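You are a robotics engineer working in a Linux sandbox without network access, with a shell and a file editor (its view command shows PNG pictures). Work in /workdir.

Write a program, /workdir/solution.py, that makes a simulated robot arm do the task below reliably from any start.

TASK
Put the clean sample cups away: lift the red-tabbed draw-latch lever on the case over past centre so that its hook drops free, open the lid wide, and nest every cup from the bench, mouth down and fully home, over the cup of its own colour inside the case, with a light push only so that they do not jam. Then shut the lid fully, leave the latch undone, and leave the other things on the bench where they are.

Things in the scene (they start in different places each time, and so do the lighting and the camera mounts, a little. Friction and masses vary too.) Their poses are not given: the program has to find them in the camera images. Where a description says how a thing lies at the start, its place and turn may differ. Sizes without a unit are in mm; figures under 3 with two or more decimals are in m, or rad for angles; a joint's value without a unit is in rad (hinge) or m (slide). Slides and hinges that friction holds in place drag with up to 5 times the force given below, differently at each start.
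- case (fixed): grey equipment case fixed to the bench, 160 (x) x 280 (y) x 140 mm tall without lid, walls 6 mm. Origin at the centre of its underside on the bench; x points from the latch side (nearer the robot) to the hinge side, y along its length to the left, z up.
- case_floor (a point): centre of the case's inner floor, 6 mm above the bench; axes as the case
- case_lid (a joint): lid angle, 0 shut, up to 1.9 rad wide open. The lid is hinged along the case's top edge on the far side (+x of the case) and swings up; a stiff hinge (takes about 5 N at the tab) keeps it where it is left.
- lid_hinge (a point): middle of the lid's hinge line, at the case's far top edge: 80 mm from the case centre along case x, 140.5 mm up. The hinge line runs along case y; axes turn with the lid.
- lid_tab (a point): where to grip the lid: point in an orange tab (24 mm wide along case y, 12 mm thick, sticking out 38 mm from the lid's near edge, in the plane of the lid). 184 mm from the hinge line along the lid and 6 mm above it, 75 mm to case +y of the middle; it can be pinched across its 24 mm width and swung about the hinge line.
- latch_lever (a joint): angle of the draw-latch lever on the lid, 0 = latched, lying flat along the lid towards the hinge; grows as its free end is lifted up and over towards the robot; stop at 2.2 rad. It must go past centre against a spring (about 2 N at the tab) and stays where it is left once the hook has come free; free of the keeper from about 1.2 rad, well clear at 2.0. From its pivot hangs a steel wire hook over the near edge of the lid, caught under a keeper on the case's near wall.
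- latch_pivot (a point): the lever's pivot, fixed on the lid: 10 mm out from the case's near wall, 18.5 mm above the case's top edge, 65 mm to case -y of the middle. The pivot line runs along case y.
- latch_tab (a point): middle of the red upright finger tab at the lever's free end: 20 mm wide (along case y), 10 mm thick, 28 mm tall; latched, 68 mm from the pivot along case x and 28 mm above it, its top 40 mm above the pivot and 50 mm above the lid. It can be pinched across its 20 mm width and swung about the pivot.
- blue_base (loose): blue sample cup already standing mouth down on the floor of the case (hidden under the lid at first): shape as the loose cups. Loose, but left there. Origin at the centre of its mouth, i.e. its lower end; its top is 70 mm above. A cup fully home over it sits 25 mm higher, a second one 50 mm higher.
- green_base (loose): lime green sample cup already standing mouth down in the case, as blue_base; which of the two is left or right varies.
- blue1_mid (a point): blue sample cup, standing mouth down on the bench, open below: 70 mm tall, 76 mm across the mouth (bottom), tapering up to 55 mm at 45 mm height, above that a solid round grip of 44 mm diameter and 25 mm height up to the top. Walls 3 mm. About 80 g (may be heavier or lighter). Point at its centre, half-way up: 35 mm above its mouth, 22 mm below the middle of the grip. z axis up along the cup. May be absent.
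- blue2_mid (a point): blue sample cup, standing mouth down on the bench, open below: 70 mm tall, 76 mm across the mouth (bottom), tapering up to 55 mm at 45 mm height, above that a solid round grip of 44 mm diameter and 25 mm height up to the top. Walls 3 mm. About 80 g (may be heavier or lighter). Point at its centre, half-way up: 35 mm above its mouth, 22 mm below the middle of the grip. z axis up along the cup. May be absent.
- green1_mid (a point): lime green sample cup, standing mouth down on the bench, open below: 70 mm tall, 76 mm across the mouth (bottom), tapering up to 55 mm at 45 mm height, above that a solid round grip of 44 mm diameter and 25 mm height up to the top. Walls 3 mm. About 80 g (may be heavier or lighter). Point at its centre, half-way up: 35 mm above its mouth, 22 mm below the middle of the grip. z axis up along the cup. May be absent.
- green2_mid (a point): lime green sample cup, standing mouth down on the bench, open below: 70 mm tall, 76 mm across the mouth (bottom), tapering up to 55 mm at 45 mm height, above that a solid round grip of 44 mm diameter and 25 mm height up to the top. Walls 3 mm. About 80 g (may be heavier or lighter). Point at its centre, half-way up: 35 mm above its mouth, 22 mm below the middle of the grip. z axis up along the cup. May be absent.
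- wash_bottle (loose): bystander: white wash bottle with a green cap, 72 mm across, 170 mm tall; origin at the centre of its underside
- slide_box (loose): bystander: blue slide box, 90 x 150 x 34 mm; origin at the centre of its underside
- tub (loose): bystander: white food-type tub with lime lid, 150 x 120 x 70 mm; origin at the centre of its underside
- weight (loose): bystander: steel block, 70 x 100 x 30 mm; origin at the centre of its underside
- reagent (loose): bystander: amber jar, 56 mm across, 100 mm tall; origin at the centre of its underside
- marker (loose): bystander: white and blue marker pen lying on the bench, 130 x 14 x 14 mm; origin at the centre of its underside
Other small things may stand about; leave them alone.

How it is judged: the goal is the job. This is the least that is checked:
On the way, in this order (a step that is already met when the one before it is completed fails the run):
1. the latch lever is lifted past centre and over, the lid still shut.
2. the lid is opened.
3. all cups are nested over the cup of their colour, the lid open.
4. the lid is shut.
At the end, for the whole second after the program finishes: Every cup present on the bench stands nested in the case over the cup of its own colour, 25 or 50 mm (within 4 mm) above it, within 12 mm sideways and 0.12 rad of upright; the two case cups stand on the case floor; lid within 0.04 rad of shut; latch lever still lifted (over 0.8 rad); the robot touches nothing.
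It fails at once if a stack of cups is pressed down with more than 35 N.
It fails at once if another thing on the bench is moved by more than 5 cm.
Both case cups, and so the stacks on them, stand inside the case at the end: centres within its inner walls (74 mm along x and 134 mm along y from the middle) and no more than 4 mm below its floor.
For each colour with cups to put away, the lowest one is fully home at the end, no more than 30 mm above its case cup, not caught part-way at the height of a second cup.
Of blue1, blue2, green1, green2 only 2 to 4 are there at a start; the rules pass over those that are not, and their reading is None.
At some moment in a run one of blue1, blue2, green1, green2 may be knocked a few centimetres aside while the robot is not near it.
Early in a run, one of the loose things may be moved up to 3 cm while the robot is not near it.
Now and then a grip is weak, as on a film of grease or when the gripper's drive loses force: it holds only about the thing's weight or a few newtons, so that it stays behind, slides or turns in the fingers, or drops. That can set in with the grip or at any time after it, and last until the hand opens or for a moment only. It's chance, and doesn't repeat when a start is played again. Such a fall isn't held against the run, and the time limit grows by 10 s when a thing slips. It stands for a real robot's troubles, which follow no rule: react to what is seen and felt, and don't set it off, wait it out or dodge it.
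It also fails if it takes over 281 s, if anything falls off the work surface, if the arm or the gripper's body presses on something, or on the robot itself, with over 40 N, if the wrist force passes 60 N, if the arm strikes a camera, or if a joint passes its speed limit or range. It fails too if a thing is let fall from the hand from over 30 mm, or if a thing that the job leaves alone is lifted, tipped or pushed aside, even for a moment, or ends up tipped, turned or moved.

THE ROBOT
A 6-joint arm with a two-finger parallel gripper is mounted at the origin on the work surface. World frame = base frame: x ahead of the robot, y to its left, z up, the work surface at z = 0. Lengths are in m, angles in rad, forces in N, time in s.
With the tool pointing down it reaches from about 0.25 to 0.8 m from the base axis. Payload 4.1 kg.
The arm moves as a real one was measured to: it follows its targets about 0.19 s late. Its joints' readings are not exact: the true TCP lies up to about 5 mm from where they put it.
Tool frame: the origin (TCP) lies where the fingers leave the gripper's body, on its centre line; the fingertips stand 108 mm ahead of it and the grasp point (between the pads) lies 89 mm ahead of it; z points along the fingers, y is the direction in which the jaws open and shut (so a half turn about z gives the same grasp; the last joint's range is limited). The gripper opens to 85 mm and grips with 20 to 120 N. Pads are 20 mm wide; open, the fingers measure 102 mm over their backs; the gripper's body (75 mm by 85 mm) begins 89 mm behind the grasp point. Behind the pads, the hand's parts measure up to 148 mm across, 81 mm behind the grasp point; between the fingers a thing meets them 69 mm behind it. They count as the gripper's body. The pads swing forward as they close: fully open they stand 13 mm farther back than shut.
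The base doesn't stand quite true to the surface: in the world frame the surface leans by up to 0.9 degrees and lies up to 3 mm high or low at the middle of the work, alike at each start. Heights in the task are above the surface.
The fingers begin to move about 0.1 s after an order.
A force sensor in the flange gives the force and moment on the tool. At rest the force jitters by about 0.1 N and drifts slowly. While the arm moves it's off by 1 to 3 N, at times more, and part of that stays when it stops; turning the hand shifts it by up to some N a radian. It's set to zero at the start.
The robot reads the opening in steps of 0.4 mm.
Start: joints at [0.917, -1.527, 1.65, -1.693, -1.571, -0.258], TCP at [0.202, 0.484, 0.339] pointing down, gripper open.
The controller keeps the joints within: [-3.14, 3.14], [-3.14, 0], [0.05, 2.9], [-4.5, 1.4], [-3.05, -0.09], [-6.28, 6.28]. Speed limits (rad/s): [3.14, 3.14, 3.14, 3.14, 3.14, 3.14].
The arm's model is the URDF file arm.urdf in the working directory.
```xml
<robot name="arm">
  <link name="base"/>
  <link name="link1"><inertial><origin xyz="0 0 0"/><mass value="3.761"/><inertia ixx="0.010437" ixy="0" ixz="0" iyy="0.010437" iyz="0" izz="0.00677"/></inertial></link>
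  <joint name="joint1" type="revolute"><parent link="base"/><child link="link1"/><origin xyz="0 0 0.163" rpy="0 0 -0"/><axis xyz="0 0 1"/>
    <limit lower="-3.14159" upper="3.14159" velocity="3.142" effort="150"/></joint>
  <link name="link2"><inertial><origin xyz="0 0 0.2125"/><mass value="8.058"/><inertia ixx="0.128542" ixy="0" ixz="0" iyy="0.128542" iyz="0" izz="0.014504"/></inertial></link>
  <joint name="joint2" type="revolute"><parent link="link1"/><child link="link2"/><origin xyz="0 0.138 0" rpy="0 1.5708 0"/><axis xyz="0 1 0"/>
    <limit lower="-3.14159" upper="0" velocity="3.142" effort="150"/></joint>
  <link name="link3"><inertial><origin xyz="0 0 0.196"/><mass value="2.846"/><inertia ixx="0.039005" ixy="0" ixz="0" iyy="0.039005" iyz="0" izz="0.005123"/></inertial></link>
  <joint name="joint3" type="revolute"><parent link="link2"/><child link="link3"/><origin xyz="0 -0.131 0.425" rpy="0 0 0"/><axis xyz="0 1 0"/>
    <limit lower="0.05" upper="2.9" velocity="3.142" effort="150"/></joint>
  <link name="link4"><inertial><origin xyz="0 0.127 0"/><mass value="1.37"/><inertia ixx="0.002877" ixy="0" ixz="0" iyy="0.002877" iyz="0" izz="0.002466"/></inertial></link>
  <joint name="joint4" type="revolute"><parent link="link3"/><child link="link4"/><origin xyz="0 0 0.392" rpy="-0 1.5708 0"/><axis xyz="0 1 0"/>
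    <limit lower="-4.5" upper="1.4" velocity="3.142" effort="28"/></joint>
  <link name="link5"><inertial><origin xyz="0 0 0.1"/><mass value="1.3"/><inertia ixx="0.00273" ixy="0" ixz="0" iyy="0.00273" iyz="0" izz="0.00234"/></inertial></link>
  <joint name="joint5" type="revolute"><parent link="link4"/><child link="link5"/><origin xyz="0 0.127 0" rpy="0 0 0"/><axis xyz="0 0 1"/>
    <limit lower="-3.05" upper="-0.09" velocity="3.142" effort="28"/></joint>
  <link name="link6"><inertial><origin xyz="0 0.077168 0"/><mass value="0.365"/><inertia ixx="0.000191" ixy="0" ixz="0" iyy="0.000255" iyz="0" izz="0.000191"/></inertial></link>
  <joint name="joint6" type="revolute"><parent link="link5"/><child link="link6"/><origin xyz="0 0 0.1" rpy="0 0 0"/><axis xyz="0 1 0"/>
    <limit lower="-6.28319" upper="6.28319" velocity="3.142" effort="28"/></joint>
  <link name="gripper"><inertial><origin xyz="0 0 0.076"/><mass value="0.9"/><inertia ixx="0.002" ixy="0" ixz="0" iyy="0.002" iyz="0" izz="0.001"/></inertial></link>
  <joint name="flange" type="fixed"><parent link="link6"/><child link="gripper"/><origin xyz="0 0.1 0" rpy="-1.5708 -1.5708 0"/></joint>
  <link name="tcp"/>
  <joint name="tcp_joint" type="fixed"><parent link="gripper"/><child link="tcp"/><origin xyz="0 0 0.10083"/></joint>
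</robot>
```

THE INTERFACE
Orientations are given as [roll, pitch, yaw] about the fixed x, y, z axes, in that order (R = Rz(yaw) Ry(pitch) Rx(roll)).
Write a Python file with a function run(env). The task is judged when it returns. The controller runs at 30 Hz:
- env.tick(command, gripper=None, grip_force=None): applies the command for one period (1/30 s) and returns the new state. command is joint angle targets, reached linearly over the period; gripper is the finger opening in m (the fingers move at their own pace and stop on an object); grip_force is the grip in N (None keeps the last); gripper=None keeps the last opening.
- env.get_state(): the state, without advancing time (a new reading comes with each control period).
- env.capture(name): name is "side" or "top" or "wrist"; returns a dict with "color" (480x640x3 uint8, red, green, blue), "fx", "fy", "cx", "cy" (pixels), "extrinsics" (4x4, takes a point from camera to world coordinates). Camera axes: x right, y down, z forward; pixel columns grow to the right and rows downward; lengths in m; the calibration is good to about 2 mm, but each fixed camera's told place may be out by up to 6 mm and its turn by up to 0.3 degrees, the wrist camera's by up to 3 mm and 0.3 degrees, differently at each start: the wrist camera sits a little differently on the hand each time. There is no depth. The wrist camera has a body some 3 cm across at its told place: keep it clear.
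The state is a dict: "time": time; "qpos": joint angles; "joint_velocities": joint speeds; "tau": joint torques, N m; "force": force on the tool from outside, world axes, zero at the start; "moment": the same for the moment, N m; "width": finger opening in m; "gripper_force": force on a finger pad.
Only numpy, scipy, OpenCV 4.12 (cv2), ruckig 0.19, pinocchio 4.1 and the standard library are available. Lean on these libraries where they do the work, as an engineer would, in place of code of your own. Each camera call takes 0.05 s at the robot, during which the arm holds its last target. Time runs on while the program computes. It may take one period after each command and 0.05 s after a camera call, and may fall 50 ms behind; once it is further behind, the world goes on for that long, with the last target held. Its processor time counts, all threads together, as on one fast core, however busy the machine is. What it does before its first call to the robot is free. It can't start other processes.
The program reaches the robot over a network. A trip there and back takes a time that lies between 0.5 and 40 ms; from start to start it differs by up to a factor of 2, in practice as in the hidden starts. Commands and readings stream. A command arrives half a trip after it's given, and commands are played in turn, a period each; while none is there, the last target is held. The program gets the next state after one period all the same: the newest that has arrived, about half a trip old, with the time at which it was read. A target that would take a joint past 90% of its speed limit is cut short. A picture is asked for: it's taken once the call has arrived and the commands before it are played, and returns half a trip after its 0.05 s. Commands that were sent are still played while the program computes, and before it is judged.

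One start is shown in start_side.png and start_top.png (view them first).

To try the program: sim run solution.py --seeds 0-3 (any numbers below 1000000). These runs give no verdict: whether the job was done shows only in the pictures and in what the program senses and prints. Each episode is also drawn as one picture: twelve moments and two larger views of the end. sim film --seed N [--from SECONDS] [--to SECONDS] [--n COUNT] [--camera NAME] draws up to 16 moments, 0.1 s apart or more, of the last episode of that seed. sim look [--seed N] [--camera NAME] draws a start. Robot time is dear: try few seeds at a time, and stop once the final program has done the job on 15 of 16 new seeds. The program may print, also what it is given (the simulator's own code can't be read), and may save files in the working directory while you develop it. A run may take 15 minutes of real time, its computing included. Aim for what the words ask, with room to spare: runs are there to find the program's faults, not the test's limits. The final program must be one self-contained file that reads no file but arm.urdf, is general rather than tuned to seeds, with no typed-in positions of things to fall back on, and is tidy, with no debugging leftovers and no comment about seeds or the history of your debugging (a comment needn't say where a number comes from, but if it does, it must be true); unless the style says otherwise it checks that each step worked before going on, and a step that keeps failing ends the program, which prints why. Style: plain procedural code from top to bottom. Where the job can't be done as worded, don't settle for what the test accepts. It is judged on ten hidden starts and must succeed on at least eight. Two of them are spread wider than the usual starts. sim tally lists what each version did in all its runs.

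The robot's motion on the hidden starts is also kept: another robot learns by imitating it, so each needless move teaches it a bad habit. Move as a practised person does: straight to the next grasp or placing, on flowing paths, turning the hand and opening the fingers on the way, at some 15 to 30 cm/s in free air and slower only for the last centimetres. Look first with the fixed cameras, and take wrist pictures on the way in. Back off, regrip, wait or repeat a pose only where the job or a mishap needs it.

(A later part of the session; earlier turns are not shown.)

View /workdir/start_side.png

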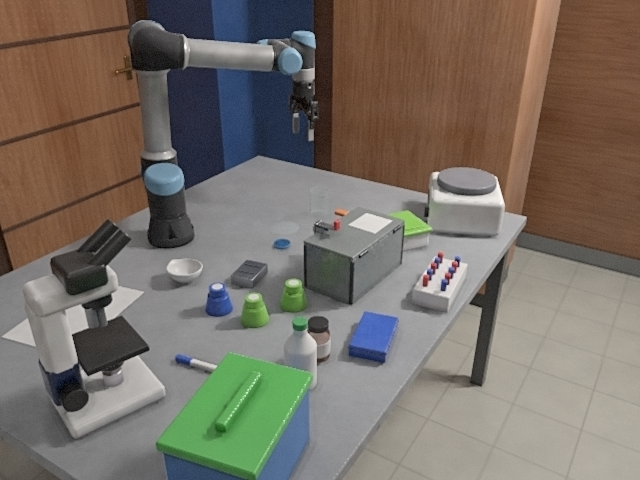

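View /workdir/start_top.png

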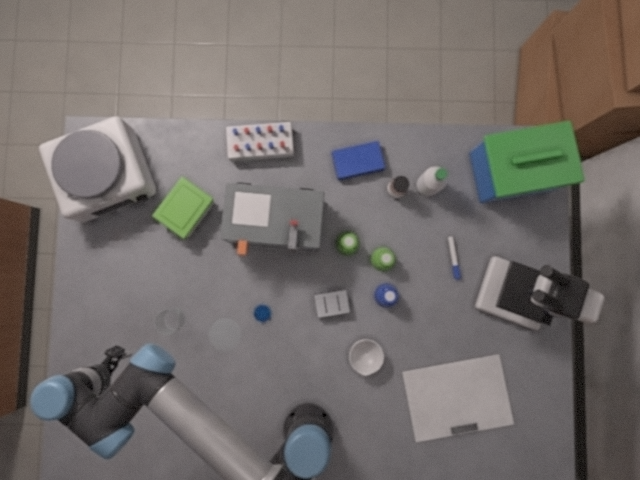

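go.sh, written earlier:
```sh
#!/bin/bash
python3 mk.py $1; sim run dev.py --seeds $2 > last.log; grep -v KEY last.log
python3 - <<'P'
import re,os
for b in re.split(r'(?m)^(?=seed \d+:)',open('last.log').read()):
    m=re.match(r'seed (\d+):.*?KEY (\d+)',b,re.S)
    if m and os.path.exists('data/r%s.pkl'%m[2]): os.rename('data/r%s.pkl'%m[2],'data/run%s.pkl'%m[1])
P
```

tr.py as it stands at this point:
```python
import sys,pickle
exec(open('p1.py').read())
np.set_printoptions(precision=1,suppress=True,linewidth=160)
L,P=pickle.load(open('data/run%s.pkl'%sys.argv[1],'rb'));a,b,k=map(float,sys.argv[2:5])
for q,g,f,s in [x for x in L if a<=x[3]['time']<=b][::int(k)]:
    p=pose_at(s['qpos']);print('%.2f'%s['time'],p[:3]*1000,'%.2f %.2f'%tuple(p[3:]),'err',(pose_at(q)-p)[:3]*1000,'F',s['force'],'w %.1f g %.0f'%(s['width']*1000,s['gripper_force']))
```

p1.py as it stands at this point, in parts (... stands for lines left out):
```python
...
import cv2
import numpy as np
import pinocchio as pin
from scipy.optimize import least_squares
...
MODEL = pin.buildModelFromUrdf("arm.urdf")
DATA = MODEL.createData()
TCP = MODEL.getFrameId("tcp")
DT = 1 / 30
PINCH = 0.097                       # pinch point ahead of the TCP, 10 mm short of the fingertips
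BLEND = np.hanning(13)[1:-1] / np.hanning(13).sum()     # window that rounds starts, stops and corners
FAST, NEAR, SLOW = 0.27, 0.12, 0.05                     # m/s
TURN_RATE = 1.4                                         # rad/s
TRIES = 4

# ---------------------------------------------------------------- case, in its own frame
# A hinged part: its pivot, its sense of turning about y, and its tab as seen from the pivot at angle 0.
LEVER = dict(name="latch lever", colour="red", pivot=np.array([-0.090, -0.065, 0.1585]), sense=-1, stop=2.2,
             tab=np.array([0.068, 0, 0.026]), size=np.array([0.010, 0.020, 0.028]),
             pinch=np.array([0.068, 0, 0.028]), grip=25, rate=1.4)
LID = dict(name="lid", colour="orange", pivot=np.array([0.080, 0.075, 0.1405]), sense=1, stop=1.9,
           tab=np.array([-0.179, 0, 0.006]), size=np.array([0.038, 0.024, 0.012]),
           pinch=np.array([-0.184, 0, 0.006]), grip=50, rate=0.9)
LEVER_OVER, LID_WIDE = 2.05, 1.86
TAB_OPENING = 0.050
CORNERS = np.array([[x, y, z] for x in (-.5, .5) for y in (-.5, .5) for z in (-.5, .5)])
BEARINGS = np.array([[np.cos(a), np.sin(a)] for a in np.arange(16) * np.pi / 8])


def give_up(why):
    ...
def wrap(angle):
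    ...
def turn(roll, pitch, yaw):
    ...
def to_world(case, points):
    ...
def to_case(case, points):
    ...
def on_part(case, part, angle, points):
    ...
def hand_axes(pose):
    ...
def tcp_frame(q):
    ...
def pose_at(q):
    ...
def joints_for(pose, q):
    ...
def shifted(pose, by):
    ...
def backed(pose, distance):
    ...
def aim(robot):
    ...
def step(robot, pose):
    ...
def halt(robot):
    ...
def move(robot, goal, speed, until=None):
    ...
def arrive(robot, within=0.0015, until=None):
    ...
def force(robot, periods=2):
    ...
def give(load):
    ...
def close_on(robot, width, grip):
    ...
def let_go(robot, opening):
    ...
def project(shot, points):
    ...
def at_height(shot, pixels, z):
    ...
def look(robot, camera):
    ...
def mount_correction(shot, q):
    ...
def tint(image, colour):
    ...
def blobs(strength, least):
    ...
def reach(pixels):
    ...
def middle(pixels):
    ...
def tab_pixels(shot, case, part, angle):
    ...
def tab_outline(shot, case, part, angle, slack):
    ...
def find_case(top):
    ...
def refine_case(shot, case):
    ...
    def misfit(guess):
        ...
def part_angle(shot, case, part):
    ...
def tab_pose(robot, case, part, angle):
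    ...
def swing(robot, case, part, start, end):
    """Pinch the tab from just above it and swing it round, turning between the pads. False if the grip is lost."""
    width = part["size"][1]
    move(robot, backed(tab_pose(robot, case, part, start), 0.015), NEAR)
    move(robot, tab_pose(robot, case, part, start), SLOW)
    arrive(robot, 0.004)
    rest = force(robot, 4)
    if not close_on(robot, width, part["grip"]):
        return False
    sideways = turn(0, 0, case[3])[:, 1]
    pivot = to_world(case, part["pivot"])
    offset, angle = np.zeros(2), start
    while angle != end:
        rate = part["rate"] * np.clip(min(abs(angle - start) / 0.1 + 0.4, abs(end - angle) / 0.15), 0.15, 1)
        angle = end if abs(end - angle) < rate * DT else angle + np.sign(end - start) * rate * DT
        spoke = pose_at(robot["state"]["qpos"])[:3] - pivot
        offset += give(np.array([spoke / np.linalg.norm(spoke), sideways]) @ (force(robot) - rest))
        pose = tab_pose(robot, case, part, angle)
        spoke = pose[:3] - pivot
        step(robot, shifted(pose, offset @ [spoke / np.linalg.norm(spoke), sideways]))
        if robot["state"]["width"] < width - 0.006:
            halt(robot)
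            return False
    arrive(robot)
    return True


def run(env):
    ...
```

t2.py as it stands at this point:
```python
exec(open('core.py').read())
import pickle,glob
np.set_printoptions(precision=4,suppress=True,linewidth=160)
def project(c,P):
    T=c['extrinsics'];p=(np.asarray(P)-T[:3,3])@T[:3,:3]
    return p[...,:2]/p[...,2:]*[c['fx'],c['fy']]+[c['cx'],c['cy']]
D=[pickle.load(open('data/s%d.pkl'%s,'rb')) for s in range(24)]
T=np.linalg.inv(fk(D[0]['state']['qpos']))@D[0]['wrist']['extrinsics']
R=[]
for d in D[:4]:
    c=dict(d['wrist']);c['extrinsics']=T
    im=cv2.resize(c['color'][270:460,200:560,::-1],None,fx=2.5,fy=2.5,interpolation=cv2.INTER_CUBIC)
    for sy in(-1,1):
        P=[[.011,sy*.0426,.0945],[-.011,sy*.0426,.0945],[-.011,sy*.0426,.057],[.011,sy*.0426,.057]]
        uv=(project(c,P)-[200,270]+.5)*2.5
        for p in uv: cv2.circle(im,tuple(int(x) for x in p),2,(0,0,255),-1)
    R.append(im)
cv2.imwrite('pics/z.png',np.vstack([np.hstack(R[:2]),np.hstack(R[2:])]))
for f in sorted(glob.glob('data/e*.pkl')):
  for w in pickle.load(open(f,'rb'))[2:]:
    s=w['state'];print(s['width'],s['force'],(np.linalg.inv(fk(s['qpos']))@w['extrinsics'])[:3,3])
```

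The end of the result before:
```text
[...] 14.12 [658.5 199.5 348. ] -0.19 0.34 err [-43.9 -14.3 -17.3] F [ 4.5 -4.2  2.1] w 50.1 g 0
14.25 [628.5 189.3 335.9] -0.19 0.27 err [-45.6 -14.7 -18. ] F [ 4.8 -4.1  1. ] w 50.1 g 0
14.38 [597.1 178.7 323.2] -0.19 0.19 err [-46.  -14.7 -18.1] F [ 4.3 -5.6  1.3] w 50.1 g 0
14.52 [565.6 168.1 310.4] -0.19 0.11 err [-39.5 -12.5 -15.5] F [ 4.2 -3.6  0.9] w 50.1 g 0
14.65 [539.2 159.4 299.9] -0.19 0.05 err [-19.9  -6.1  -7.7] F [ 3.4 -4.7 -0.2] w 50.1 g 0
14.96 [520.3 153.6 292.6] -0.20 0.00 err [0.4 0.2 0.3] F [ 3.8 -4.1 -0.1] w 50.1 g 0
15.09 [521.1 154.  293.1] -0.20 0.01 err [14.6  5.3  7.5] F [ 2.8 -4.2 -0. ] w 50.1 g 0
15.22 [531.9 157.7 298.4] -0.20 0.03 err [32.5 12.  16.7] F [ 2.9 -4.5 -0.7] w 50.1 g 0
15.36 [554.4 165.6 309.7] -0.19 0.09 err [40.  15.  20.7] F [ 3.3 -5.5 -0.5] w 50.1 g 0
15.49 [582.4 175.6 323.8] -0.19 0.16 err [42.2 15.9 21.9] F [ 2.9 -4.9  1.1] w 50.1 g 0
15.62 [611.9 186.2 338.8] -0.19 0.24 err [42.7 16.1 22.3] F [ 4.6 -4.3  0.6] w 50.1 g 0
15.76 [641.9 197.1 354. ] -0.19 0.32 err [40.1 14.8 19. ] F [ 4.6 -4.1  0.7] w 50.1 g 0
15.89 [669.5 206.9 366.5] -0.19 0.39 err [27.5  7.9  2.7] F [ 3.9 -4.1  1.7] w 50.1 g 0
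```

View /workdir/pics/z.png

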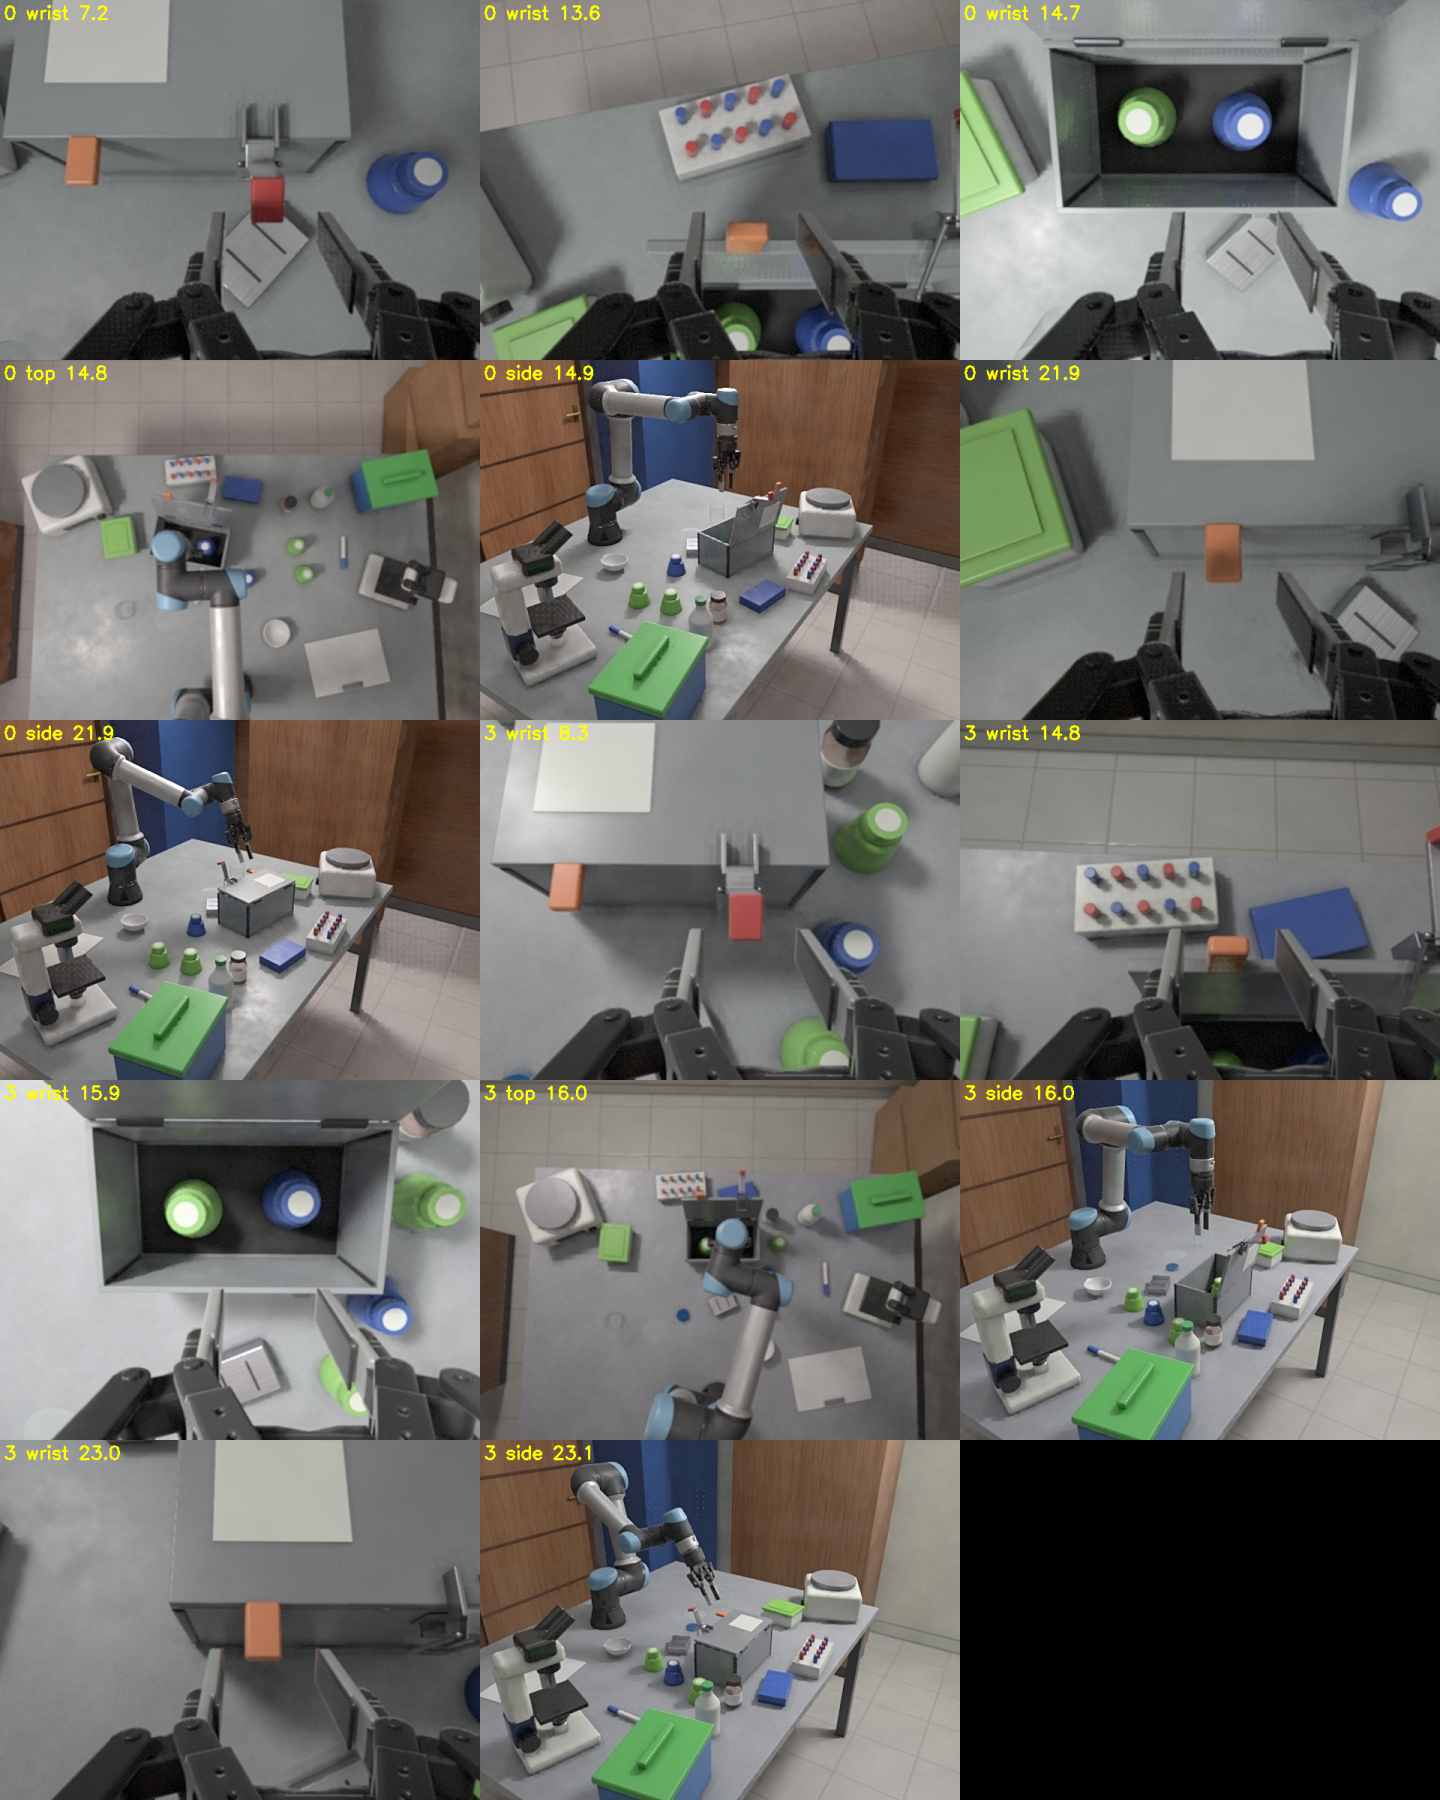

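```bash
cd /workdir; cat > tr2.py <<'E'
import sys,pickle
exec(open('p1.py').read())
np.set_printoptions(precision=1,suppress=True,linewidth=160)
L,P=pickle.load(open('data/run%s.pkl'%sys.argv[1],'rb'))
M=mount_correction(*[c for n,t,c in P if n=='wrist'][:1],L[0][3]['qpos']);w=dict([c for n,t,c in P if n=='wrist'][1]);w['extrinsics']=w['extrinsics']@M
case=refine_case(w,find_case(P[0][2]));k=0
for q,g,f,s in L:
    if g>0: F0=s['force'];k=0;continue
    if s['width']>.026 or s['gripper_force']<1: continue
    k+=1
    if k%int(sys.argv[2])!=1: continue
    part=LEVER if f<30 and to_case(case,pose_at(q)[:3])[1]<0 else LID
    p=to_case(case,pose_at(s['qpos'])[:3])-part['pivot'];F=(s['force']-F0)@turn(0,0,case[3]);r=np.hypot(p[0],p[2]);u=np.array([p[0],0,p[2]])/r;t=np.cross([0,part['sense'],0],u)
    a=np.arctan2(p[2],-p[0]*part['sense'])-np.arctan2(part['pinch'][2],abs(part['pinch'][0]))
    print('%.2f %s a %.2f dr %.1f dy %.1f  Fr %.1f Ft %.1f Fy %.1f w %.1f'%(s['time'],part['name'][:3],a,(r-np.linalg.norm(part['pinch']))*1e3,p[1]*1e3,F@u,F@t,F[1],s['width']*1e3))
E
python3 tr2.py 0 7 | tail -15; python3 tr2.py 3 7
```

```bash
cd /workdir; sim film --seed 3 --from 10 --to 22 --n 12
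```

```text
17.26 lid a 1.86 dr -3.7 dy 1.2  Fr 3.4 Ft -3.4 Fy 3.5 w 21.6
17.49 lid a 1.84 dr -3.9 dy 1.2  Fr 1.3 Ft 8.1 Fy 5.7 w 21.6
17.73 lid a 1.71 dr -5.3 dy 1.1  Fr -6.5 Ft 9.1 Fy 5.0 w 21.6
17.96 lid a 1.50 dr -6.8 dy 1.0  Fr -15.3 Ft 8.8 Fy 4.2 w 21.6
18.19 lid a 1.29 dr -7.4 dy 0.9  Fr -24.1 Ft 8.2 Fy 1.4 w 21.6
18.43 lid a 1.07 dr -7.4 dy 0.8  Fr -23.0 Ft 8.0 Fy 3.4 w 21.2
18.66 lid a 0.86 dr -7.0 dy 0.7  Fr -12.5 Ft 7.5 Fy 1.5 w 21.2
18.89 lid a 0.66 dr -6.7 dy 0.9  Fr 13.4 Ft 9.0 Fy -3.9 w 21.2
19.12 lid a 0.45 dr -6.4 dy 1.0  Fr 30.4 Ft 9.3 Fy -9.5 w 21.2
19.36 lid a 0.23 dr -5.4 dy 0.8  Fr 19.2 Ft 7.1 Fy -7.2 w 21.2
19.59 lid a 0.07 dr -3.6 dy 0.4  Fr -4.0 Ft 6.2 Fy 1.6 w 21.2
19.82 lid a 0.01 dr -2.5 dy 0.3  Fr -14.4 Ft 5.8 Fy 4.1 w 21.2
20.06 lid a -0.01 dr -2.3 dy 0.2  Fr -16.4 Ft 6.3 Fy 5.6 w 21.2
20.29 lid a -0.01 dr -2.3 dy 0.2  Fr -16.2 Ft 6.4 Fy 5.4 w 21.2
20.52 lid a -0.01 dr -2.3 dy 0.2  Fr -16.3 Ft 6.6 Fy 5.5 w 21.2
4.77 lat a 0.00 dr 0.6 dy -0.3  Fr 1.7 Ft 5.5 Fy -0.3 w 18.3
5.00 lat a 0.00 dr 0.7 dy -0.4  Fr -0.0 Ft 2.1 Fy 0.4 w 17.9
5.23 lat a 0.05 dr 0.4 dy -0.3  Fr 2.2 Ft -8.6 Fy -1.1 w 17.9
5.47 lat a 0.29 dr -0.3 dy -0.4  Fr -0.8 Ft -7.3 Fy 0.2 w 17.9
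5.70 lat a 0.61 dr -0.7 dy -0.4  Fr -2.8 Ft -5.3 Fy 1.6 w 17.9
5.93 lat a 0.93 dr -0.7 dy -0.4  Fr -2.4 Ft -4.6 Fy 2.0 w 17.9
6.17 lat a 1.25 dr -0.1 dy -0.4  Fr 2.8 Ft -6.6 Fy 2.5 w 17.9
6.40 lat a 1.56 dr 0.2 dy -0.5  Fr 11.1 Ft -6.8 Fy 5.2 w 17.9
6.63 lat a 1.85 dr 0.4 dy -0.6  Fr 22.4 Ft -7.5 Fy 6.5 w 17.9
6.87 lat a 1.99 dr 0.8 dy -0.4  Fr 13.6 Ft -6.3 Fy 3.2 w 17.9
7.10 lat a 2.02 dr 1.0 dy -0.3  Fr 10.7 Ft -6.7 Fy 1.8 w 17.9
7.33 lat a 2.02 dr 1.1 dy -0.3  Fr 10.1 Ft -6.8 Fy 1.6 w 17.9
10.29 lid a 0.00 dr -0.1 dy -0.1  Fr 12.0 Ft 10.5 Fy 12.3 w 23.1
10.53 lid a 0.00 dr 0.0 dy 0.2  Fr 17.8 Ft 12.2 Fy 4.9 w 20.5
10.76 lid a 0.02 dr 0.2 dy 0.2  Fr -4.6 Ft -7.5 Fy 3.9 w 20.5
10.99 lid a 0.15 dr 0.0 dy 0.2  Fr -2.3 Ft -8.7 Fy 2.9 w 20.5
11.22 lid a 0.34 dr -0.4 dy 0.3  Fr 6.9 Ft -8.3 Fy 3.5 w 20.5
11.46 lid a 0.56 dr -0.7 dy 0.3  Fr 6.9 Ft -8.9 Fy 2.2 w 20.5
11.69 lid a 0.77 dr -0.5 dy 0.3  Fr 3.9 Ft -7.9 Fy 2.2 w 20.5
11.93 lid a 0.98 dr -0.0 dy 0.3  Fr 5.0 Ft -6.9 Fy 1.4 w 20.5
12.16 lid a 1.19 dr 0.7 dy 0.2  Fr 6.5 Ft -7.0 Fy -0.1 w 20.5
12.39 lid a 1.40 dr 1.8 dy 0.2  Fr 9.7 Ft -6.7 Fy 0.1 w 20.5
12.62 lid a 1.61 dr 3.2 dy 0.1  Fr 12.8 Ft -6.6 Fy -1.9 w 20.5
12.86 lid a 1.77 dr 4.7 dy 0.1  Fr 13.6 Ft -6.0 Fy -1.8 w 20.5
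13.09 lid a 1.84 dr 5.6 dy 0.1  Fr 12.5 Ft -5.7 Fy -2.2 w 20.5
13.32 lid a 1.86 dr 5.9 dy 0.0  Fr 11.4 Ft -6.1 Fy -2.4 w 20.5
13.56 lid a 1.86 dr 5.9 dy 0.0  Fr 10.8 Ft -5.6 Fy -2.5 w 20.5
13.79 lid a 1.86 dr 5.9 dy 0.1  Fr 11.1 Ft -5.5 Fy -2.4 w 20.5
18.17 lid a 1.86 dr 0.5 dy -0.0  Fr 4.0 Ft -0.9 Fy -2.8 w 23.1
18.40 lid a 1.86 dr 0.7 dy -0.1  Fr 2.3 Ft -1.7 Fy -2.3 w 21.2
18.63 lid a 1.84 dr 0.5 dy -0.2  Fr 1.7 Ft 5.5 Fy -1.3 w 21.2
18.87 lid a 1.71 dr -0.8 dy -0.2  Fr -4.6 Ft 6.7 Fy -0.8 w 21.2
19.10 lid a 1.51 dr -2.2 dy -0.1  Fr -13.5 Ft 6.8 Fy -0.0 w 21.2
19.33 lid a 1.30 dr -3.1 dy -0.1  Fr -19.6 Ft 6.7 Fy 0.7 w 21.2
19.57 lid a 1.09 dr -3.5 dy -0.0  Fr -20.7 Ft 6.5 Fy 2.5 w 21.2
19.80 lid a 0.88 dr -3.6 dy 0.0  Fr -10.9 Ft 6.4 Fy 3.0 w 21.2
20.03 lid a 0.68 dr -4.0 dy 0.1  Fr 16.5 Ft 5.2 Fy 5.2 w 21.2
20.27 lid a 0.47 dr -4.6 dy 0.2  Fr 35.4 Ft 6.4 Fy 5.2 w 21.2
20.50 lid a 0.25 dr -4.6 dy 0.2  Fr 17.4 Ft 6.0 Fy 3.6 w 21.2
20.73 lid a 0.10 dr -3.3 dy 0.2  Fr -11.6 Ft 4.0 Fy 1.3 w 20.9
20.97 lid a 0.03 dr -2.5 dy 0.1  Fr -23.6 Ft 3.5 Fy 1.5 w 20.9
21.20 lid a 0.02 dr -2.4 dy 0.1  Fr -24.4 Ft 3.8 Fy 1.1 w 20.9
21.43 lid a 0.02 dr -2.4 dy 0.1  Fr -23.7 Ft 4.3 Fy 1.0 w 20.9
21.67 lid a 0.02 dr -2.4 dy 0.1  Fr -23.7 Ft 4.4 Fy 1.0 w 20.9
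```

```text
picture: /workdir/pics/part_0_3.png
```

```bash
cd /workdir; sed -i 's/^PINCH = 0.097 .*/PINCH = 0.089                       # grasp point ahead of the TCP/; s/pinch=np.array(\[0.068, 0, 0.028\]), grip=25/pinch=np.array([0.068, 0, 0.036]), grip=22/; s/pinch=np.array(\[-0.184, 0, 0.006\]), grip=50/pinch=np.array([-0.194, 0, 0.006]), grip=40/' p1.py; sed -i 's/move(robot, backed(tab_pose(robot, case, part, start), 0.015), NEAR)/move(robot, backed(tab_pose(robot, case, part, start), 0.02), NEAR)/' p1.py; ./go.sh p1.py 3,12;  python3 tr2.py 3 7;python3 tr2.py 12 7
```

```text
seed 3: ran (23.58 s)
  peaks (forces smoothed over 0.04 s; joint_speed as a share of its limit): {'wrist_N': 31.76, 'joint_speed': 0.25}
  printed:
    [0.1] [ 0.6387 -0.0064  0.      0.0405] [-0.0008 -0.     -0.    ]
    [3.0] [ 0.6415 -0.0026  0.0047  0.0366]
    [3.5] [ 0.6418 -0.0028  0.005   0.038 ]
    [7.1] True
    [8.0] lever 2.1
    [13.0] True
    [13.9] lid 1.86
    [20.9] True
    [22.2] lid 0.0
seed 12: ran (22.47 s)
  peaks (forces smoothed over 0.04 s; joint_speed as a share of its limit): {'wrist_N': 26.03, 'joint_speed': 0.23}
  printed:
    [0.1] [ 0.4765  0.2545  0.     -0.1157] [-0.      0.0008  0.0018]
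    [1.8] [ 0.4772  0.2501  0.0058 -0.1345]
    [2.3] [ 0.4779  0.2506  0.0049 -0.1272]
    [5.9] True
    [6.8] lever 2.12
    [11.8] True
    [12.7] lid 1.84
    [19.8] True
    [21.1] lid 0.0
seed 3 drawn, picture: /workdir/pics/film_34_3.png
seed 12 drawn, picture: /workdir/pics/film_34_12.png
2 run
4.83 lat a 0.00 dr 0.5 dy -0.3  Fr 2.3 Ft 4.8 Fy -0.2 w 18.3
5.07 lat a 0.00 dr 0.6 dy -0.4  Fr 0.9 Ft 2.0 Fy 0.1 w 18.3
5.30 lat a 0.05 dr 0.5 dy -0.4  Fr 3.6 Ft -8.8 Fy -0.9 w 18.3
5.53 lat a 0.29 dr 0.5 dy -0.4  Fr 6.1 Ft -7.1 Fy 0.6 w 18.3
5.77 lat a 0.61 dr 0.8 dy -0.4  Fr 7.7 Ft -5.5 Fy 1.3 w 18.3
6.00 lat a 0.92 dr 1.3 dy -0.5  Fr 12.0 Ft -4.8 Fy 3.3 w 18.3
6.23 lat a 1.24 dr 2.0 dy -0.5  Fr 18.2 Ft -6.7 Fy 4.4 w 18.3
6.47 lat a 1.55 dr 2.1 dy -0.6  Fr 26.1 Ft -7.8 Fy 6.1 w 18.3
6.70 lat a 1.86 dr 2.3 dy -0.6  Fr 24.5 Ft -6.7 Fy 5.9 w 18.3
6.93 lat a 2.01 dr 3.3 dy -0.1  Fr -4.2 Ft -5.0 Fy 0.2 w 18.3
9.96 lid a 0.00 dr -0.0 dy -0.1  Fr 12.2 Ft 8.9 Fy 12.9 w 23.1
10.19 lid a 0.00 dr 0.0 dy 0.2  Fr 14.7 Ft 10.1 Fy 5.0 w 21.6
10.43 lid a 0.02 dr 0.2 dy 0.2  Fr -3.4 Ft -7.4 Fy 3.6 w 21.6
10.66 lid a 0.15 dr -0.1 dy 0.2  Fr 4.7 Ft -8.6 Fy 3.5 w 21.6
10.89 lid a 0.35 dr -0.7 dy 0.3  Fr 8.9 Ft -8.8 Fy 3.3 w 21.6
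11.12 lid a 0.56 dr -0.9 dy 0.3  Fr -2.8 Ft -8.0 Fy 3.0 w 21.6
11.36 lid a 0.77 dr -0.8 dy 0.2  Fr -4.6 Ft -6.8 Fy 1.5 w 21.6
11.59 lid a 0.98 dr -0.7 dy 0.2  Fr -3.4 Ft -6.9 Fy 0.4 w 21.6
11.82 lid a 1.19 dr -0.5 dy 0.2  Fr -2.6 Ft -6.3 Fy -0.5 w 21.6
12.06 lid a 1.40 dr -0.4 dy 0.1  Fr -2.0 Ft -5.7 Fy -1.5 w 21.6
12.29 lid a 1.61 dr -0.2 dy 0.0  Fr -1.2 Ft -5.4 Fy -2.1 w 21.6
12.53 lid a 1.77 dr -0.0 dy -0.1  Fr -2.6 Ft -4.2 Fy -2.8 w 21.6
12.76 lid a 1.84 dr 0.2 dy -0.1  Fr -4.1 Ft -4.4 Fy -3.5 w 21.6
17.37 lid a 1.86 dr 0.4 dy -0.1  Fr 3.0 Ft -1.3 Fy -2.2 w 23.1
17.60 lid a 1.86 dr 0.6 dy -0.2  Fr 1.5 Ft -2.3 Fy -0.5 w 21.2
17.83 lid a 1.84 dr 0.5 dy -0.3  Fr 2.3 Ft 5.6 Fy -0.3 w 21.2
18.07 lid a 1.71 dr 0.4 dy -0.2  Fr 2.8 Ft 6.3 Fy -0.3 w 21.2
18.30 lid a 1.51 dr 0.3 dy -0.1  Fr 2.3 Ft 6.6 Fy 2.2 w 21.2
18.53 lid a 1.30 dr 0.2 dy -0.1  Fr 2.3 Ft 6.1 Fy 2.4 w 21.2
18.77 lid a 1.10 dr 0.0 dy -0.0  Fr 3.8 Ft 4.4 Fy 3.6 w 21.2
19.00 lid a 0.89 dr -0.2 dy 0.1  Fr 8.1 Ft 4.4 Fy 3.9 w 21.2
19.23 lid a 0.68 dr -0.6 dy 0.1  Fr 13.4 Ft 4.2 Fy 3.8 w 21.2
19.47 lid a 0.47 dr -1.0 dy 0.2  Fr 10.3 Ft 3.7 Fy 4.3 w 21.2
19.70 lid a 0.26 dr -1.0 dy 0.1  Fr -1.8 Ft 4.1 Fy 3.9 w 21.2
19.93 lid a 0.10 dr -0.4 dy 0.1  Fr -16.0 Ft 3.2 Fy 2.5 w 21.2
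20.17 lid a 0.03 dr -0.1 dy 0.1  Fr -17.9 Ft 3.1 Fy 1.9 w 21.2
20.40 lid a 0.01 dr -0.1 dy 0.1  Fr -14.5 Ft 4.6 Fy 2.4 w 21.2
20.63 lid a 0.01 dr -0.2 dy 0.2  Fr -9.3 Ft 8.5 Fy 2.5 w 21.2
20.87 lid a 0.01 dr -0.2 dy 0.2  Fr -9.1 Ft 8.9 Fy 2.5 w 21.2
3.67 lat a -0.01 dr 0.6 dy 0.5  Fr 2.7 Ft 5.9 Fy 2.3 w 18.3
3.90 lat a -0.01 dr 0.7 dy 0.6  Fr 1.0 Ft 2.8 Fy 1.1 w 18.3
4.13 lat a 0.03 dr 0.6 dy 0.6  Fr 3.0 Ft -7.8 Fy 2.7 w 18.3
4.37 lat a 0.27 dr 0.3 dy 0.5  Fr 6.5 Ft -6.9 Fy 2.8 w 18.3
4.60 lat a 0.59 dr 0.2 dy 0.5  Fr 9.5 Ft -4.9 Fy 1.5 w 18.3
4.83 lat a 0.91 dr 0.3 dy 0.4  Fr 15.0 Ft -4.9 Fy 0.3 w 18.3
5.07 lat a 1.23 dr 0.6 dy 0.3  Fr 18.7 Ft -6.7 Fy -0.5 w 18.3
5.30 lat a 1.56 dr 0.6 dy 0.2  Fr 24.2 Ft -6.2 Fy -1.6 w 18.3
5.53 lat a 1.87 dr 1.0 dy 0.1  Fr 11.8 Ft -5.7 Fy 0.1 w 18.3
5.77 lat a 2.01 dr 2.2 dy -0.2  Fr -16.7 Ft -3.4 Fy 6.0 w 18.3
8.82 lid a -0.00 dr 0.1 dy 0.1  Fr 4.0 Ft 2.5 Fy 14.1 w 23.1
9.06 lid a -0.00 dr 0.2 dy 0.4  Fr 3.9 Ft 2.3 Fy 4.7 w 21.6
9.29 lid a 0.01 dr 0.2 dy 0.3  Fr -2.8 Ft -7.7 Fy 8.2 w 21.6
9.53 lid a 0.14 dr -0.3 dy 0.5  Fr 4.8 Ft -9.2 Fy 4.1 w 21.6
9.76 lid a 0.34 dr -1.1 dy 0.7  Fr 6.7 Ft -8.5 Fy -1.6 w 21.6
9.99 lid a 0.55 dr -1.8 dy 0.9  Fr 1.6 Ft -8.0 Fy -2.5 w 21.6
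10.22 lid a 0.76 dr -2.1 dy 1.0  Fr -5.0 Ft -8.3 Fy -2.8 w 21.6
10.46 lid a 0.97 dr -2.3 dy 1.2  Fr -3.4 Ft -7.7 Fy -3.3 w 21.6
10.69 lid a 1.19 dr -2.4 dy 1.4  Fr -1.1 Ft -7.2 Fy -5.3 w 21.6
10.93 lid a 1.40 dr -2.4 dy 1.6  Fr -0.8 Ft -7.1 Fy -5.5 w 21.6
11.16 lid a 1.61 dr -2.2 dy 1.8  Fr -0.7 Ft -5.5 Fy -5.3 w 21.6
11.39 lid a 1.77 dr -1.9 dy 1.8  Fr -2.6 Ft -6.4 Fy -1.6 w 21.6
11.62 lid a 1.84 dr -1.6 dy 1.8  Fr -3.7 Ft -5.4 Fy -1.3 w 21.6
16.26 lid a 1.86 dr -0.7 dy 1.7  Fr 4.7 Ft -0.9 Fy 3.4 w 23.1
16.49 lid a 1.86 dr -0.4 dy 1.8  Fr 1.9 Ft -0.8 Fy 0.4 w 21.2
16.73 lid a 1.84 dr -0.6 dy 1.7  Fr 1.8 Ft 8.1 Fy 3.0 w 21.2
16.96 lid a 1.71 dr -0.9 dy 1.6  Fr 2.3 Ft 8.1 Fy 2.8 w 21.2
17.19 lid a 1.51 dr -1.1 dy 1.5  Fr 0.8 Ft 7.8 Fy 2.3 w 21.2
17.43 lid a 1.30 dr -1.3 dy 1.3  Fr 0.3 Ft 6.0 Fy 1.5 w 21.2
17.66 lid a 1.09 dr -1.3 dy 1.1  Fr 0.5 Ft 5.2 Fy 1.1 w 21.2
17.89 lid a 0.88 dr -1.4 dy 0.9  Fr 3.2 Ft 5.6 Fy 1.2 w 21.2
18.12 lid a 0.67 dr -1.4 dy 0.8  Fr 6.8 Ft 4.0 Fy -0.3 w 21.2
18.36 lid a 0.46 dr -1.5 dy 0.7  Fr 6.7 Ft 4.9 Fy 0.8 w 21.2
18.59 lid a 0.25 dr -1.5 dy 0.6  Fr 1.7 Ft 4.3 Fy 1.6 w 21.2
18.82 lid a 0.09 dr -1.0 dy 0.4  Fr -9.3 Ft 3.8 Fy 6.0 w 21.2
19.06 lid a 0.02 dr -0.7 dy 0.4  Fr -12.5 Ft 3.5 Fy 6.0 w 21.2
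19.29 lid a 0.01 dr -0.8 dy 0.5  Fr -3.6 Ft 17.2 Fy 2.2 w 21.2
19.52 lid a 0.01 dr -0.8 dy 0.6  Fr -1.9 Ft 19.7 Fy 0.9 w 21.2
19.76 lid a 0.01 dr -0.8 dy 0.6  Fr -1.8 Ft 20.1 Fy 0.9 w 21.2
```

```bash
cd /workdir; cat > cupsee.py <<'E'
CUP_HEIGHT, NEST_STEP, DISC_RADIUS = 0.070, 0.025, 0.015
COLOURS = ("blue", "green")


def plan_view(shot, centre, span, cell):
    """The picture as seen from straight above on the level plane through centre, and its cells' places."""
    size = int(span / cell)
    corner = centre - [span / 2, span / 2, 0]
    cells = np.float32([[0, 0], [size, 0], [size, size], [0, size]])
    pixels = project(shot, corner + np.c_[cells * cell, np.zeros(4)]).astype(np.float32)
    warp = cv2.getPerspectiveTransform(pixels, cells)
    return cv2.warpPerspective(shot["color"], warp, (size, size)), corner


def peaks(score, least, apart):
    """Cells (column, row) where the score is highest for some way around, best first."""
    found = []
    score = score.copy()
    while len(found) < 8:
        _, best, _, cell = cv2.minMaxLoc(score)
        if best < least:
            break
        found.append(cell);DBG.append(round(best,2))
        cv2.circle(score, cell, apart, -1, -1)
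    return np.array(found, float).reshape(-1, 2)


def ring(radius):
    kernel = np.zeros((2 * int(radius) + 3,) * 2, np.uint8)
    spots = np.round(BEARINGS * radius).astype(int) + int(radius) + 1
    kernel[spots[:, 1], spots[:, 0]] = 1
    return kernel


def find_tops(shot, colour, centre, span):
    """Tops of upright cups at about the height of centre: a white disc with the colour all round it."""
    cell = 0.002
    view, corner = plan_view(shot, centre, span, cell)
    strength = tint(view, colour)
    rim = ring(0.0195 / cell)
    paleness = cv2.blur(view[:, :, 0 if colour == "blue" else 2].astype(np.float32), (5, 5))
    score = np.minimum(cv2.erode(strength, rim) - np.abs(cv2.blur(strength, (7, 7))),
                       1 - cv2.dilate(paleness, rim) / (paleness + 1))
    return [corner + [*(spot * cell), 0] for spot in peaks(cv2.blur(score, (3, 3)), 0.02, 18)]


def measure_top(shot, colour, top):
    """The centre of a cup's white disc from a wrist picture, its height from the disc's size; None if unclear."""
    paleness = cv2.GaussianBlur(shot["color"][:, :, 0 if colour == "blue" else 2], (3, 3), 0).astype(np.float32)
    eye = shot["extrinsics"][:3, 3]
    spokes = np.c_[np.cos(np.arange(48) * np.pi / 24), np.sin(np.arange(48) * np.pi / 24), np.zeros(48)]
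    for lengths in (np.linspace(0.007, 0.021, 57), np.linspace(0.012, 0.018, 25)):
        pixels = project(shot, top + spokes[:, None] * lengths[:, None]).astype(np.float32)
        fall = -np.diff(cv2.remap(paleness, pixels, None, cv2.INTER_LINEAR), axis=1)
        weights = np.maximum(fall - 0.5 * fall.max(axis=1, keepdims=True), 0) + 1e-9
        edge = spokes[:, :2] * (weights @ (lengths[1:] + lengths[:-1]) / 2 / weights.sum(axis=1))[:, None]
        circle = least_squares(lambda c: np.linalg.norm(edge - c[:2], axis=1) - c[2], [0, 0, DISC_RADIUS],
                               loss="cauchy", f_scale=0.0003)
        top = eye + (top + [*circle.x[:2], 0] - eye) * DISC_RADIUS / circle.x[2]
    DBG.append(np.mean(np.abs(circle.fun) < 0.0005))
    return top if np.mean(np.abs(circle.fun) < 0.0005) > 0.7 else None
E
cat > t4.py <<'E'
exec(open('p1.py').read());exec(open('cupsee.py').read())
import pickle,time,glob
np.set_printoptions(precision=4,suppress=True,linewidth=200)
for s in range(24):
    d=pickle.load(open('data/s%d.pkl'%s,'rb'));t=time.time();DBG=[]
    r=[[tuple(map(float,p[:2].round(2))) for p in find_tops(d['top'],c,np.array([.45,0,.07]),1.3)] for c in COLOURS]
    print(s,r,DBG,round(time.time()-t,3))
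for f in sorted(glob.glob('data/e*.pkl')):
    L=pickle.load(open(f,'rb'));M=mount_correction(L[1],d['state']['qpos'])
    for k,w in enumerate(L[2:]):
        w['extrinsics']=w['extrinsics']@M
        for c in COLOURS:
            DBG=[];t=time.time()
            for p in find_tops(w,c,np.array([.55,-.15,.073]),.5): print(k,c,p,measure_top(w,c,p),DBG,round(time.time()-t,3))
for s in (0,3,12):
    L,P=pickle.load(open('data/run%d.pkl'%s,'rb'));W=[c for n,t,c in P if n=='wrist'];M=mount_correction(W[0],L[0][3]['qpos'])
    for w in W:w['extrinsics']=w['extrinsics']@M
    case=refine_case(W[2],find_case(P[0][2]))
    for c in COLOURS:
        DBG=[]
        for p in find_tops(W[5],c,to_world(case,[0,0,.076]),.4): m=measure_top(W[5],c,p);print(s,c,None if m is None else to_case(case,m),DBG)
E
python3 t4.py
```

```text
0 [[(0.44, -0.05)], [(0.57, -0.25), (0.45, -0.28)]] [0.2, 0.19, 0.19] 0.138
1 [[(0.42, -0.24)], [(0.53, -0.18)]] [0.17, 0.16] 0.065
2 [[(0.54, -0.16), (0.38, -0.3)], [(0.64, -0.3), (0.82, -0.61)]] [0.2, 0.17, 0.18, 0.04] 0.068
3 [[(0.51, -0.2)], [(0.4, -0.17), (0.65, -0.24)]] [0.16, 0.21, 0.14] 0.064
4 [[(0.51, -0.17), (0.58, -0.36)], [(0.69, -0.1), (0.48, -0.3)]] [0.17, 0.11, 0.19, 0.16] 0.047
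5 [[], [(0.44, -0.18), (0.53, -0.36)]] [0.19, 0.15] 0.055
6 [[(0.43, -0.31)], [(0.6, -0.21), (0.59, -0.41)]] [0.12, 0.19, 0.15] 0.054
7 [[(0.53, -0.2), (0.57, -0.42)], [(0.43, -0.07), (0.67, -0.15)]] [0.2, 0.15, 0.25, 0.17] 0.061
8 [[(0.63, -0.11)], [(0.52, -0.31)]] [0.15, 0.15] 0.063
9 [[(0.46, -0.26)], [(0.55, -0.18), (0.64, -0.29)]] [0.14, 0.25, 0.2] 0.07
10 [[(0.48, -0.15), (0.56, -0.24)], [(0.46, -0.43), (0.47, -0.3)]] [0.17, 0.16, 0.16, 0.16] 0.068
11 [[(0.34, -0.27)], [(0.47, -0.09)]] [0.14, 0.25] 0.083
12 [[(0.41, -0.17)], [(0.7, -0.07), (0.55, -0.19)]] [0.18, 0.18, 0.16] 0.047
13 [[(0.5, -0.2), (0.47, -0.31)], [(0.52, -0.1), (0.58, -0.4)]] [0.17, 0.13, 0.2, 0.14] 0.054
14 [[(0.55, -0.3), (0.38, -0.36)], [(0.36, -0.24), (0.59, -0.18)]] [0.12, 0.12, 0.19, 0.19] 0.052
15 [[(0.47, -0.07), (0.49, -0.26)], [(0.66, -0.15), (0.41, -0.35)]] [0.2, 0.14, 0.17, 0.16] 0.073
16 [[(0.37, -0.24), (0.51, -0.26)], [(0.62, -0.23), (0.62, -0.37)]] [0.15, 0.14, 0.16, 0.14] 0.069
17 [[(0.55, -0.13), (0.53, -0.37)], [(0.44, -0.3), (0.59, -0.29)]] [0.19, 0.14, 0.15, 0.15] 0.074
18 [[(0.63, -0.25), (0.37, -0.28)], [(0.42, -0.11), (0.49, -0.22)]] [0.16, 0.16, 0.21, 0.18] 0.066
19 [[(0.63, -0.06), (0.56, -0.26)], []] [0.17, 0.12] 0.073
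20 [[(0.49, -0.2)], [(0.6, -0.34), (0.47, -0.41)]] [0.17, 0.12, 0.12] 0.068
21 [[(0.43, -0.21), (0.51, -0.31)], [(0.54, -0.11), (0.65, -0.1)]] [0.14, 0.1, 0.2, 0.17] 0.077
22 [[(0.5, -0.23)], [(0.62, -0.14), (0.4, -0.31)]] [0.19, 0.22, 0.18] 0.067
23 [[(0.52, -0.31), (0.6, -0.38)], [(0.42, -0.13), (0.58, -0.13)]] [0.13, 0.12, 0.24, 0.22] 0.076
0 blue [ 0.438 -0.048  0.073] [ 0.4285 -0.0641  0.0536] [0.12, np.float64(0.9166666666666666)] 0.023
1 blue [ 0.438 -0.052  0.073] [ 0.4276 -0.0633  0.0543] [0.17, np.float64(1.0)] 0.01
2 blue [ 0.438 -0.052  0.073] [ 0.4267 -0.0625  0.0559] [0.16, np.float64(1.0)] 0.011
3 blue [ 0.434 -0.052  0.073] [ 0.437  -0.065   0.0556] [0.16, np.float64(1.0)] 0.011
4 blue [ 0.438 -0.052  0.073] [ 0.4304 -0.063   0.055 ] [0.19, np.float64(1.0)] 0.01
5 blue [ 0.438 -0.06   0.073] [ 0.428  -0.0471  0.0553] [0.08, np.float64(0.7291666666666666)] 0.015
5 green [ 0.566 -0.258  0.073] [ 0.5647 -0.2577  0.0507] [0.32, 0.24, np.float64(1.0)] 0.013
5 green [ 0.454 -0.286  0.073] [ 0.443  -0.2897  0.0491] [0.32, 0.24, np.float64(1.0), np.float64(1.0)] 0.024
0 blue [ 0.486 -0.146  0.073] [ 0.4814 -0.1594  0.0526] [0.17, np.float64(1.0)] 0.011
1 blue [ 0.486 -0.146  0.073] [ 0.4807 -0.1577  0.0544] [0.17, np.float64(1.0)] 0.009
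2 blue [ 0.486 -0.146  0.073] [ 0.4796 -0.157   0.0554] [0.17, np.float64(1.0)] 0.01
3 blue [ 0.482 -0.148  0.073] [ 0.4892 -0.1573  0.0604] [0.17, 0.15, np.float64(1.0)] 0.012
3 blue [ 0.562 -0.242  0.073] [ 0.5723 -0.2532  0.0611] [0.17, 0.15, np.float64(1.0), np.float64(1.0)] 0.021
4 blue [ 0.484 -0.148  0.073] [ 0.4835 -0.1576  0.0546] [0.18, np.float64(1.0)] 0.01
5 blue [ 0.564 -0.244  0.073] [ 0.5629 -0.244   0.0535] [0.25, 0.15, np.float64(1.0)] 0.009
5 blue [ 0.486 -0.152  0.073] [ 0.4791 -0.1464  0.0552] [0.25, 0.15, np.float64(1.0), np.float64(1.0)] 0.018
5 green [ 0.476 -0.306  0.073] [ 0.4675 -0.3109  0.051 ] [0.25, np.float64(1.0)] 0.011
0 blue [-0.0017 -0.0564  0.0556] [0.27, np.float64(1.0)]
0 green [0.0035 0.0735 0.0509] [0.28, np.float64(1.0)]
3 blue [ 0.0013 -0.0697  0.0543] [0.25, 0.19, np.float64(1.0)]
3 blue [-0.1409 -0.1912  0.0562] [0.25, 0.19, np.float64(1.0), np.float64(1.0)]
3 green [-0.0117  0.0644  0.0512] [0.3, np.float64(1.0)]
12 blue [ 0.0044 -0.0587  0.053 ] [0.27, np.float64(1.0)]
12 green [-0.0068  0.0626  0.05  ] [0.3, np.float64(1.0)]
```

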